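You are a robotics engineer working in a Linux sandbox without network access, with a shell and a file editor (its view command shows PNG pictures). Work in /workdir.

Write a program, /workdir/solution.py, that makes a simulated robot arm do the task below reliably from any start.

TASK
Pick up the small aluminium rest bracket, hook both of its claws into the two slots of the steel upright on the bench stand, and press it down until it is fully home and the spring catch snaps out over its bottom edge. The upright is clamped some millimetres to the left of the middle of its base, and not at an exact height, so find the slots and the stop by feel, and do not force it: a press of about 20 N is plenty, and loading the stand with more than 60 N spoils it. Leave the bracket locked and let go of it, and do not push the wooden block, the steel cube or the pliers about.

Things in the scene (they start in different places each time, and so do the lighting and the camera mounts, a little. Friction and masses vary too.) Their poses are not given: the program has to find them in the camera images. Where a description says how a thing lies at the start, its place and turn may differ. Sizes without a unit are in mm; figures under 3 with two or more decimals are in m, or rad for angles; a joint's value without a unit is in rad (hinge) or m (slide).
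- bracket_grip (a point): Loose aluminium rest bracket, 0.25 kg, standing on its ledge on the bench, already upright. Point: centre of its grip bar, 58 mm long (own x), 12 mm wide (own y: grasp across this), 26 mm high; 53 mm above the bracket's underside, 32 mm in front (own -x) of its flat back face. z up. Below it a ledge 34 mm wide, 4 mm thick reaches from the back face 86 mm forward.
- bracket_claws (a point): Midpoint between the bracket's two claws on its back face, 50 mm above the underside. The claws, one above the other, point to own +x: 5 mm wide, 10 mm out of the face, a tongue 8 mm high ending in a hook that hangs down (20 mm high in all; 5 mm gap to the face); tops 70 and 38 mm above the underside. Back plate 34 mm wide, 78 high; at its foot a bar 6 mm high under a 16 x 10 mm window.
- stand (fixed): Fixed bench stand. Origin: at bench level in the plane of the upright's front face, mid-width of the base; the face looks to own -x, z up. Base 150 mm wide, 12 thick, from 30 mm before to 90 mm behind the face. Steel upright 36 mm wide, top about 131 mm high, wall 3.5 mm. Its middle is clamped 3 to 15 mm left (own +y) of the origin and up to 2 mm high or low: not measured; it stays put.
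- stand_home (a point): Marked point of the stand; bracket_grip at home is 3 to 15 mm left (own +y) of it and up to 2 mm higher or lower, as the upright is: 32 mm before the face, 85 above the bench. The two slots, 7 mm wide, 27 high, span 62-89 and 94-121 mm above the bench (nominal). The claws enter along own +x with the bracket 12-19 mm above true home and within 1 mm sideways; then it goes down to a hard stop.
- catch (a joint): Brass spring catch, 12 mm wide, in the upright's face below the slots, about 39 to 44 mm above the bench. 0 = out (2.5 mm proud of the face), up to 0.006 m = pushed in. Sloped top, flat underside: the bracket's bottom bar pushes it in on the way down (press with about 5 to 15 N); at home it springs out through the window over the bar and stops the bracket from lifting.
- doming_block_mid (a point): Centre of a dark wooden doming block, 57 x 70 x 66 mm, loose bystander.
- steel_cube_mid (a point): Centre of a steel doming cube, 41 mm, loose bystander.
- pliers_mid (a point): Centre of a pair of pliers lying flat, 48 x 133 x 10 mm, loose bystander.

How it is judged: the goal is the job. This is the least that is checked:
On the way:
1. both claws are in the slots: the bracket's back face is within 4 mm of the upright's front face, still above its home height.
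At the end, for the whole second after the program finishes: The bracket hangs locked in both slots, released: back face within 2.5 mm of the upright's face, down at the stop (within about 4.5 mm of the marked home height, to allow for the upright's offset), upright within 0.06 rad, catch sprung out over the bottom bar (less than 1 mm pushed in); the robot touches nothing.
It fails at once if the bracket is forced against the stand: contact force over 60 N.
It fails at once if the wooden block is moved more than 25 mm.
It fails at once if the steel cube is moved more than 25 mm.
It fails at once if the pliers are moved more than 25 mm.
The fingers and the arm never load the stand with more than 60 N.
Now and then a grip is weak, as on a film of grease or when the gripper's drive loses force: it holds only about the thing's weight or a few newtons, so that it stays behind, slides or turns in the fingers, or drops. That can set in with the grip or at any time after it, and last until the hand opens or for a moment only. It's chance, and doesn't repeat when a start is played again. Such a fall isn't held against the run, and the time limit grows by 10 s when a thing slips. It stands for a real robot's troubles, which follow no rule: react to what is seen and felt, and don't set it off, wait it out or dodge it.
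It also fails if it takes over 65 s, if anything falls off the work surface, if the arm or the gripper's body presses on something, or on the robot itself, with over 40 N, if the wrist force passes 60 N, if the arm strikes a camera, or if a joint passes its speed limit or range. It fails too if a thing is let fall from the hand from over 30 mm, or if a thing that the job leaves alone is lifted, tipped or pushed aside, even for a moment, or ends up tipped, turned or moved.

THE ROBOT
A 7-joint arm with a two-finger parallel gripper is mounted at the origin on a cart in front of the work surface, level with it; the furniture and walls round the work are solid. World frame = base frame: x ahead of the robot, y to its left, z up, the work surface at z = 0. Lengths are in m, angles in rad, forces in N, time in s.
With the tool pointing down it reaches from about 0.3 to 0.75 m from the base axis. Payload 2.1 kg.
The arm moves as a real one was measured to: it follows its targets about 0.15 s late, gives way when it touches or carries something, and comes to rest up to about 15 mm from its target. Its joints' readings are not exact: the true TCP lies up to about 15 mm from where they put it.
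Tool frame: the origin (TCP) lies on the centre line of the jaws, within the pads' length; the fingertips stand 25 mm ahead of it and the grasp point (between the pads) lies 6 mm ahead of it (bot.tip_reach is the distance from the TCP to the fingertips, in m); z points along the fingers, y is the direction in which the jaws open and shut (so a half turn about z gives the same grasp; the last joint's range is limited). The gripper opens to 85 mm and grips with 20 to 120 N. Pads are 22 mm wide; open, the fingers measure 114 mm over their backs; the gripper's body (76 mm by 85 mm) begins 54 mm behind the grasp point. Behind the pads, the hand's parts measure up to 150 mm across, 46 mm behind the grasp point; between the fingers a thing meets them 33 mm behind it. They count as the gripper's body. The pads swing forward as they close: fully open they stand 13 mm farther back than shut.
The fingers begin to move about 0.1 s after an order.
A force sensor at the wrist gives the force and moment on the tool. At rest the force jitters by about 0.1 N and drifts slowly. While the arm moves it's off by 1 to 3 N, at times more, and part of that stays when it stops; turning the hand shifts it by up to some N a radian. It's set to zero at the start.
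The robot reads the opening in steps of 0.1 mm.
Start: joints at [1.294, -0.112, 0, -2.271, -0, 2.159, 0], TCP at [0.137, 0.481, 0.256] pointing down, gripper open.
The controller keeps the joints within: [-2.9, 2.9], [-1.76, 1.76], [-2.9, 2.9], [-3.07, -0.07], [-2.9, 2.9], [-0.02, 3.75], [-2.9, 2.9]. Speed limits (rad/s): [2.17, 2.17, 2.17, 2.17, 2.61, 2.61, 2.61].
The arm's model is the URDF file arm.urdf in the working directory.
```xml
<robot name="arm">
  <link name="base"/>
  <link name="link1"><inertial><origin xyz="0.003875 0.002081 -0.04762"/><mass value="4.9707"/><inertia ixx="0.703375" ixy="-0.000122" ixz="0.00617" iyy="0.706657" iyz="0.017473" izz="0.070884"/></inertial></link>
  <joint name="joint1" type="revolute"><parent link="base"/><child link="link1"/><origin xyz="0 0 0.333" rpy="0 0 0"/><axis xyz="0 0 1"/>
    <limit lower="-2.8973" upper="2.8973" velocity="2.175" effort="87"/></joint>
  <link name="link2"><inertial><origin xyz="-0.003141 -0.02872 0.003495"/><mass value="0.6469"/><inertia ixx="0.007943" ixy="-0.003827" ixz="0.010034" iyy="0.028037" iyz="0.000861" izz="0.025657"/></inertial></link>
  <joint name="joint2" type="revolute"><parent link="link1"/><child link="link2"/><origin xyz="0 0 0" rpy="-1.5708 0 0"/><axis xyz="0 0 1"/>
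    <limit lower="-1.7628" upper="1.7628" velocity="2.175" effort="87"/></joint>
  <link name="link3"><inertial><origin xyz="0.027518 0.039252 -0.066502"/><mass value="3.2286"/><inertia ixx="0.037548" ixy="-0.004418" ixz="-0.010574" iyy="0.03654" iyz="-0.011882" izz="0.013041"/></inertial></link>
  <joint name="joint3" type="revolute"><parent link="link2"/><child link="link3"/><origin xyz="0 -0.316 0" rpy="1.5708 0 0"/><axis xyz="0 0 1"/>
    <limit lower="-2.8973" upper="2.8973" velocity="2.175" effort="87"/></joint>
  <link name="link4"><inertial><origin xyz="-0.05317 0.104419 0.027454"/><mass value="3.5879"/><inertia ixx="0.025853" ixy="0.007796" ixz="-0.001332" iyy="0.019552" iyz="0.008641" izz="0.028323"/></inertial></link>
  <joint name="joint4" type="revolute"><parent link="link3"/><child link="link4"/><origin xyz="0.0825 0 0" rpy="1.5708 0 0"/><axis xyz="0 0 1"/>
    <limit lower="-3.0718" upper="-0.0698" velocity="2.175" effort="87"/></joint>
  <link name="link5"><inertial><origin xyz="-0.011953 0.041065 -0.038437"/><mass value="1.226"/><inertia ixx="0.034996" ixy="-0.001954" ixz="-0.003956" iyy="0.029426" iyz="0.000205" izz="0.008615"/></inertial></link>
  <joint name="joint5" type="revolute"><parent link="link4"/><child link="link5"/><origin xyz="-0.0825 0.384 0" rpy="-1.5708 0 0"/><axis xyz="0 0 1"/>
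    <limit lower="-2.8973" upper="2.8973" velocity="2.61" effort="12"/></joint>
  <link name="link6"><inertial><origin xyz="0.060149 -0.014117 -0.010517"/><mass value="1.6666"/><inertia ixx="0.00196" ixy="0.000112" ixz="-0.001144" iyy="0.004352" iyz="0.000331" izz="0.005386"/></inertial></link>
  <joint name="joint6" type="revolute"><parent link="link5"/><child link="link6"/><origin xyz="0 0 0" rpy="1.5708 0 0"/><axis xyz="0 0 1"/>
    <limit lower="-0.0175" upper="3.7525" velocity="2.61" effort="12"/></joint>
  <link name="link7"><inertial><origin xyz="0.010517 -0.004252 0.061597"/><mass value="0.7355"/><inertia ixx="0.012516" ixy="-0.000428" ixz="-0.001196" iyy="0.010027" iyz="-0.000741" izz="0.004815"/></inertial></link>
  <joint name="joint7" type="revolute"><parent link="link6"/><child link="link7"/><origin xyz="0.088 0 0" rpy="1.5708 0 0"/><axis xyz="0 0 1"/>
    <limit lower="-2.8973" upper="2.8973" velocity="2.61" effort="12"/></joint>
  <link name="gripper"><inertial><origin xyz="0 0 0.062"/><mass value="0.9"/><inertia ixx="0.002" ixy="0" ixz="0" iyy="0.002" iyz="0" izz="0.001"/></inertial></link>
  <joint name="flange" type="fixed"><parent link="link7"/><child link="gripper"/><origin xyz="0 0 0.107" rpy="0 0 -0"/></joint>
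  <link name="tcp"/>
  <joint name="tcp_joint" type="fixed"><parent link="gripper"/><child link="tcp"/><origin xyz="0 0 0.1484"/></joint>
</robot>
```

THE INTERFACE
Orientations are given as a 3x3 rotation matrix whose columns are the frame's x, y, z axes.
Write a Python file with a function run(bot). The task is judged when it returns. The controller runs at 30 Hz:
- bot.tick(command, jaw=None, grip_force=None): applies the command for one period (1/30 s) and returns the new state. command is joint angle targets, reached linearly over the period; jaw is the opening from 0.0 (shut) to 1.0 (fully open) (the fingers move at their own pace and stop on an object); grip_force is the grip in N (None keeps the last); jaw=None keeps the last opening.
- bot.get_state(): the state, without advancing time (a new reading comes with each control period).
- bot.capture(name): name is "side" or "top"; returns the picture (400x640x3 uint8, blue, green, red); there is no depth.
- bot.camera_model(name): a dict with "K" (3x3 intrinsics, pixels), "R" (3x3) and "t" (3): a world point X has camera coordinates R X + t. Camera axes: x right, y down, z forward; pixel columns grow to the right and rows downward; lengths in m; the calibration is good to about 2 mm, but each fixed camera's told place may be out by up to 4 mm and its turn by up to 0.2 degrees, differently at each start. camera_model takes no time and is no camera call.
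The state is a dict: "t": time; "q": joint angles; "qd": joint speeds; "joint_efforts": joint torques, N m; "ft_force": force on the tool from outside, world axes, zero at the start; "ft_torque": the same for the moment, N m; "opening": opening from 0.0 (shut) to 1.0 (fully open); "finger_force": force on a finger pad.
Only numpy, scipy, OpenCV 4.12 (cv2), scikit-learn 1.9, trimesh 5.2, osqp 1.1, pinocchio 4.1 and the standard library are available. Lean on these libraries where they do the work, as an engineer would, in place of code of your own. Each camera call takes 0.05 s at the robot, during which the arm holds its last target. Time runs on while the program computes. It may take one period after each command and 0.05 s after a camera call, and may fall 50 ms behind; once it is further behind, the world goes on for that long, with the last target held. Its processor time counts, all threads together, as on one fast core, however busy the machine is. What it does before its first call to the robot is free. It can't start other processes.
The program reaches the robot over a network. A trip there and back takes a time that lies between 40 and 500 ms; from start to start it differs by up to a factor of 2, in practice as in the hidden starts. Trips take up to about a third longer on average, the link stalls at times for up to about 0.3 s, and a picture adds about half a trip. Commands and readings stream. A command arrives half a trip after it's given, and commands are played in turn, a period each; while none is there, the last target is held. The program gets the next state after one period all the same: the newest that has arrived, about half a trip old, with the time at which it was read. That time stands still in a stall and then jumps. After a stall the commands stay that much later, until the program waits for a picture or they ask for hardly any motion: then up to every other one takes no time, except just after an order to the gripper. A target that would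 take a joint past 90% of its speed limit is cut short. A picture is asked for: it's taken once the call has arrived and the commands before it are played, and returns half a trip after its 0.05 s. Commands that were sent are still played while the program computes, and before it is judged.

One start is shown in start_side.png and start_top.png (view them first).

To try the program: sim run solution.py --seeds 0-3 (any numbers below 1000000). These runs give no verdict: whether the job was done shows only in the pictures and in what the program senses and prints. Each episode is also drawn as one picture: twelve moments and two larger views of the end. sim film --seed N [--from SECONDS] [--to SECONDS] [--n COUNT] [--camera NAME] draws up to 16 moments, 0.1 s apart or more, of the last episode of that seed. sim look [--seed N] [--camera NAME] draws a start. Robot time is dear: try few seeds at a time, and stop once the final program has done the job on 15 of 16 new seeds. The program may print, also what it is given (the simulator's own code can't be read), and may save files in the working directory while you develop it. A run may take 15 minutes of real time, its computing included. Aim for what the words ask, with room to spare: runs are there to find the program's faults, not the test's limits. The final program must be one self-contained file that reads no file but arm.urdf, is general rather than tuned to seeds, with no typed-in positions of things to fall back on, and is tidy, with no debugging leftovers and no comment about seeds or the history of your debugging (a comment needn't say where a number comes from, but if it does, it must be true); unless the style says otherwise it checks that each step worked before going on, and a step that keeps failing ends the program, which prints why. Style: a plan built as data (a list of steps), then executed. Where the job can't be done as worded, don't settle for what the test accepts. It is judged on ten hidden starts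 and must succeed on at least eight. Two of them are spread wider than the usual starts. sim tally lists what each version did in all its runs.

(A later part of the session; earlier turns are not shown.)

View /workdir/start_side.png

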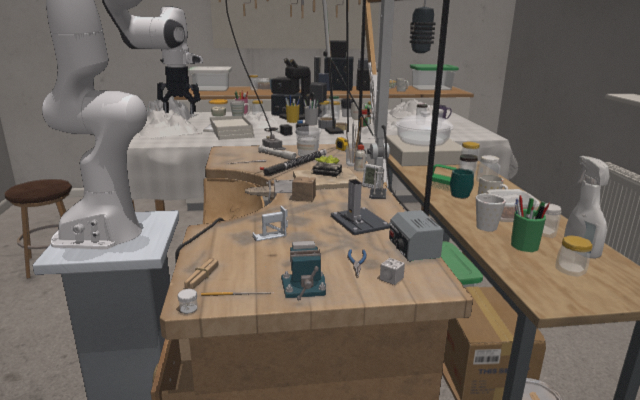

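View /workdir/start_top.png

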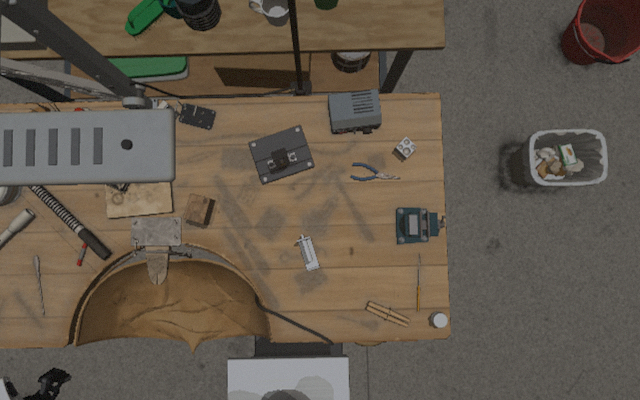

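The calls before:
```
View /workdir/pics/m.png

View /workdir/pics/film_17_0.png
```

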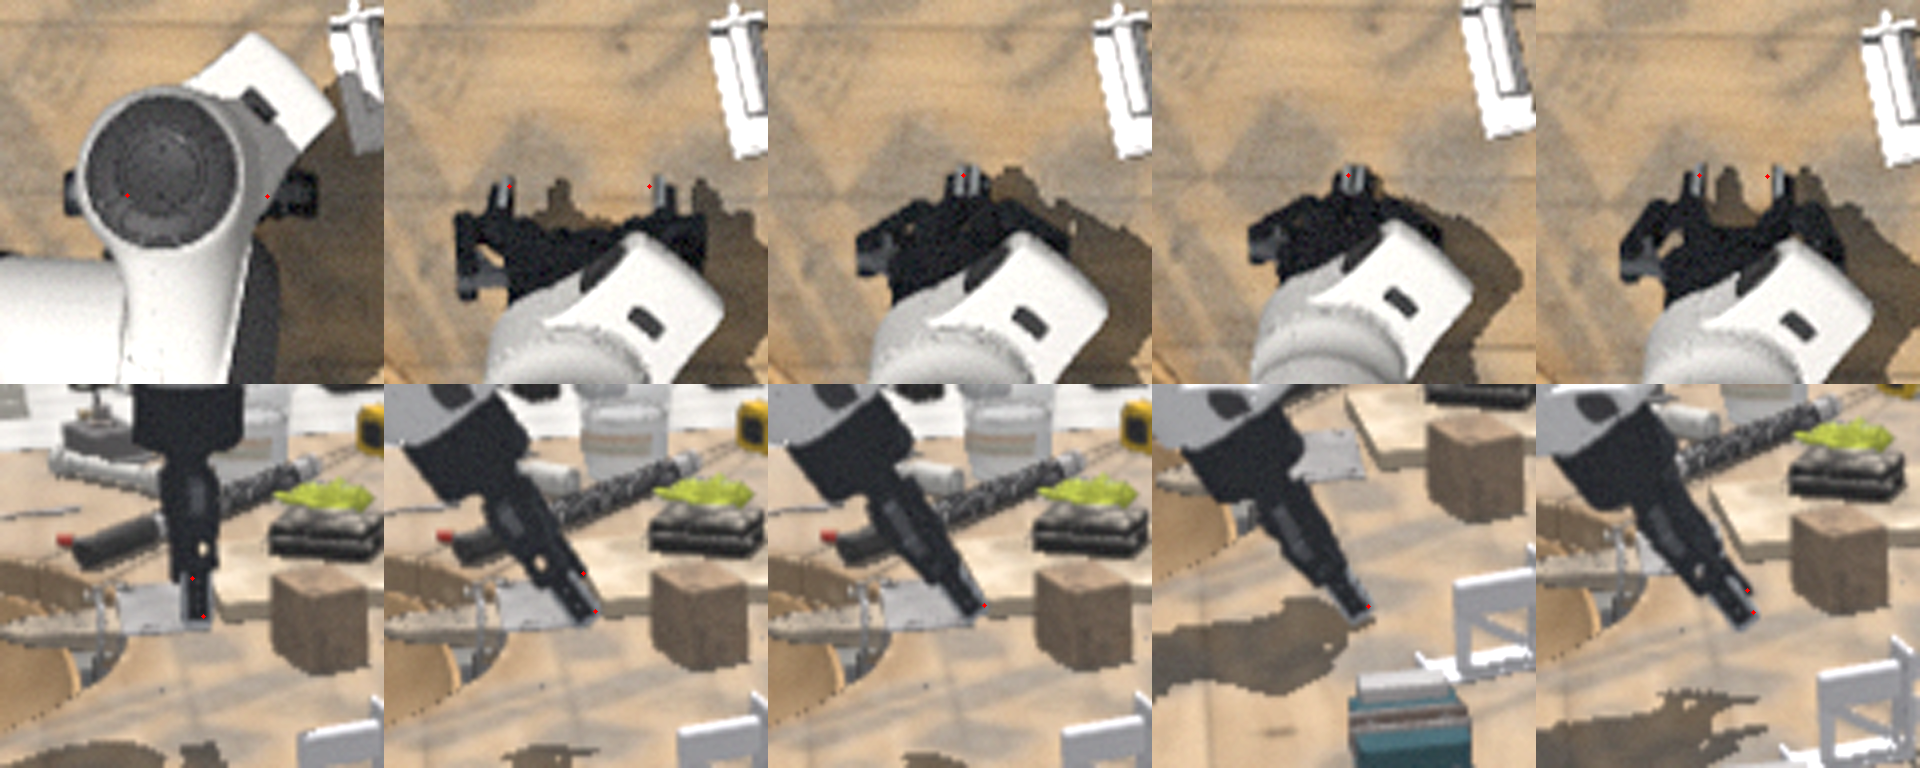

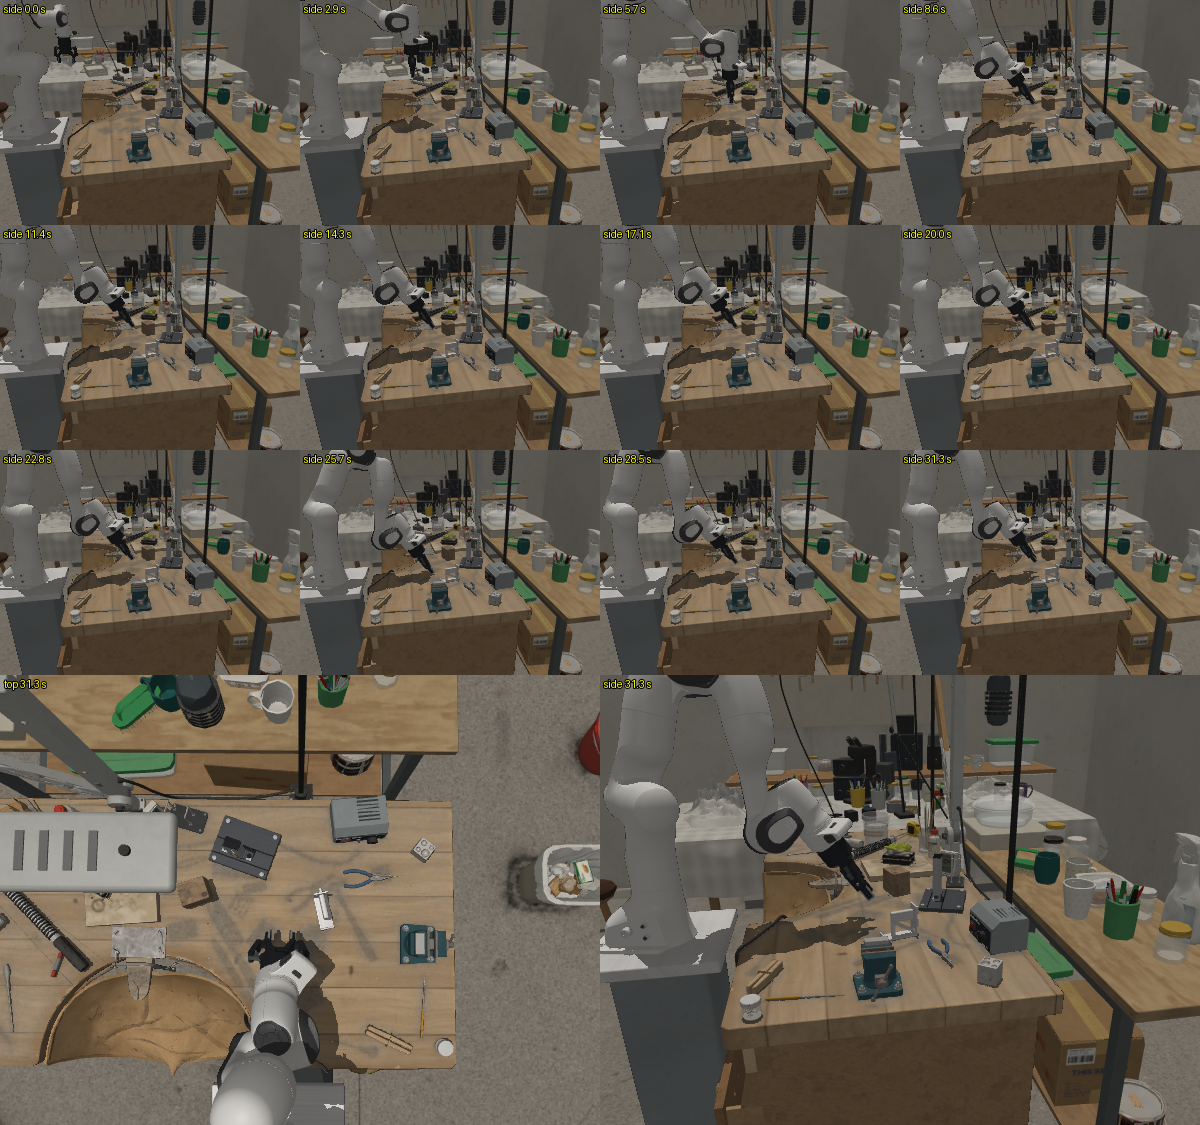

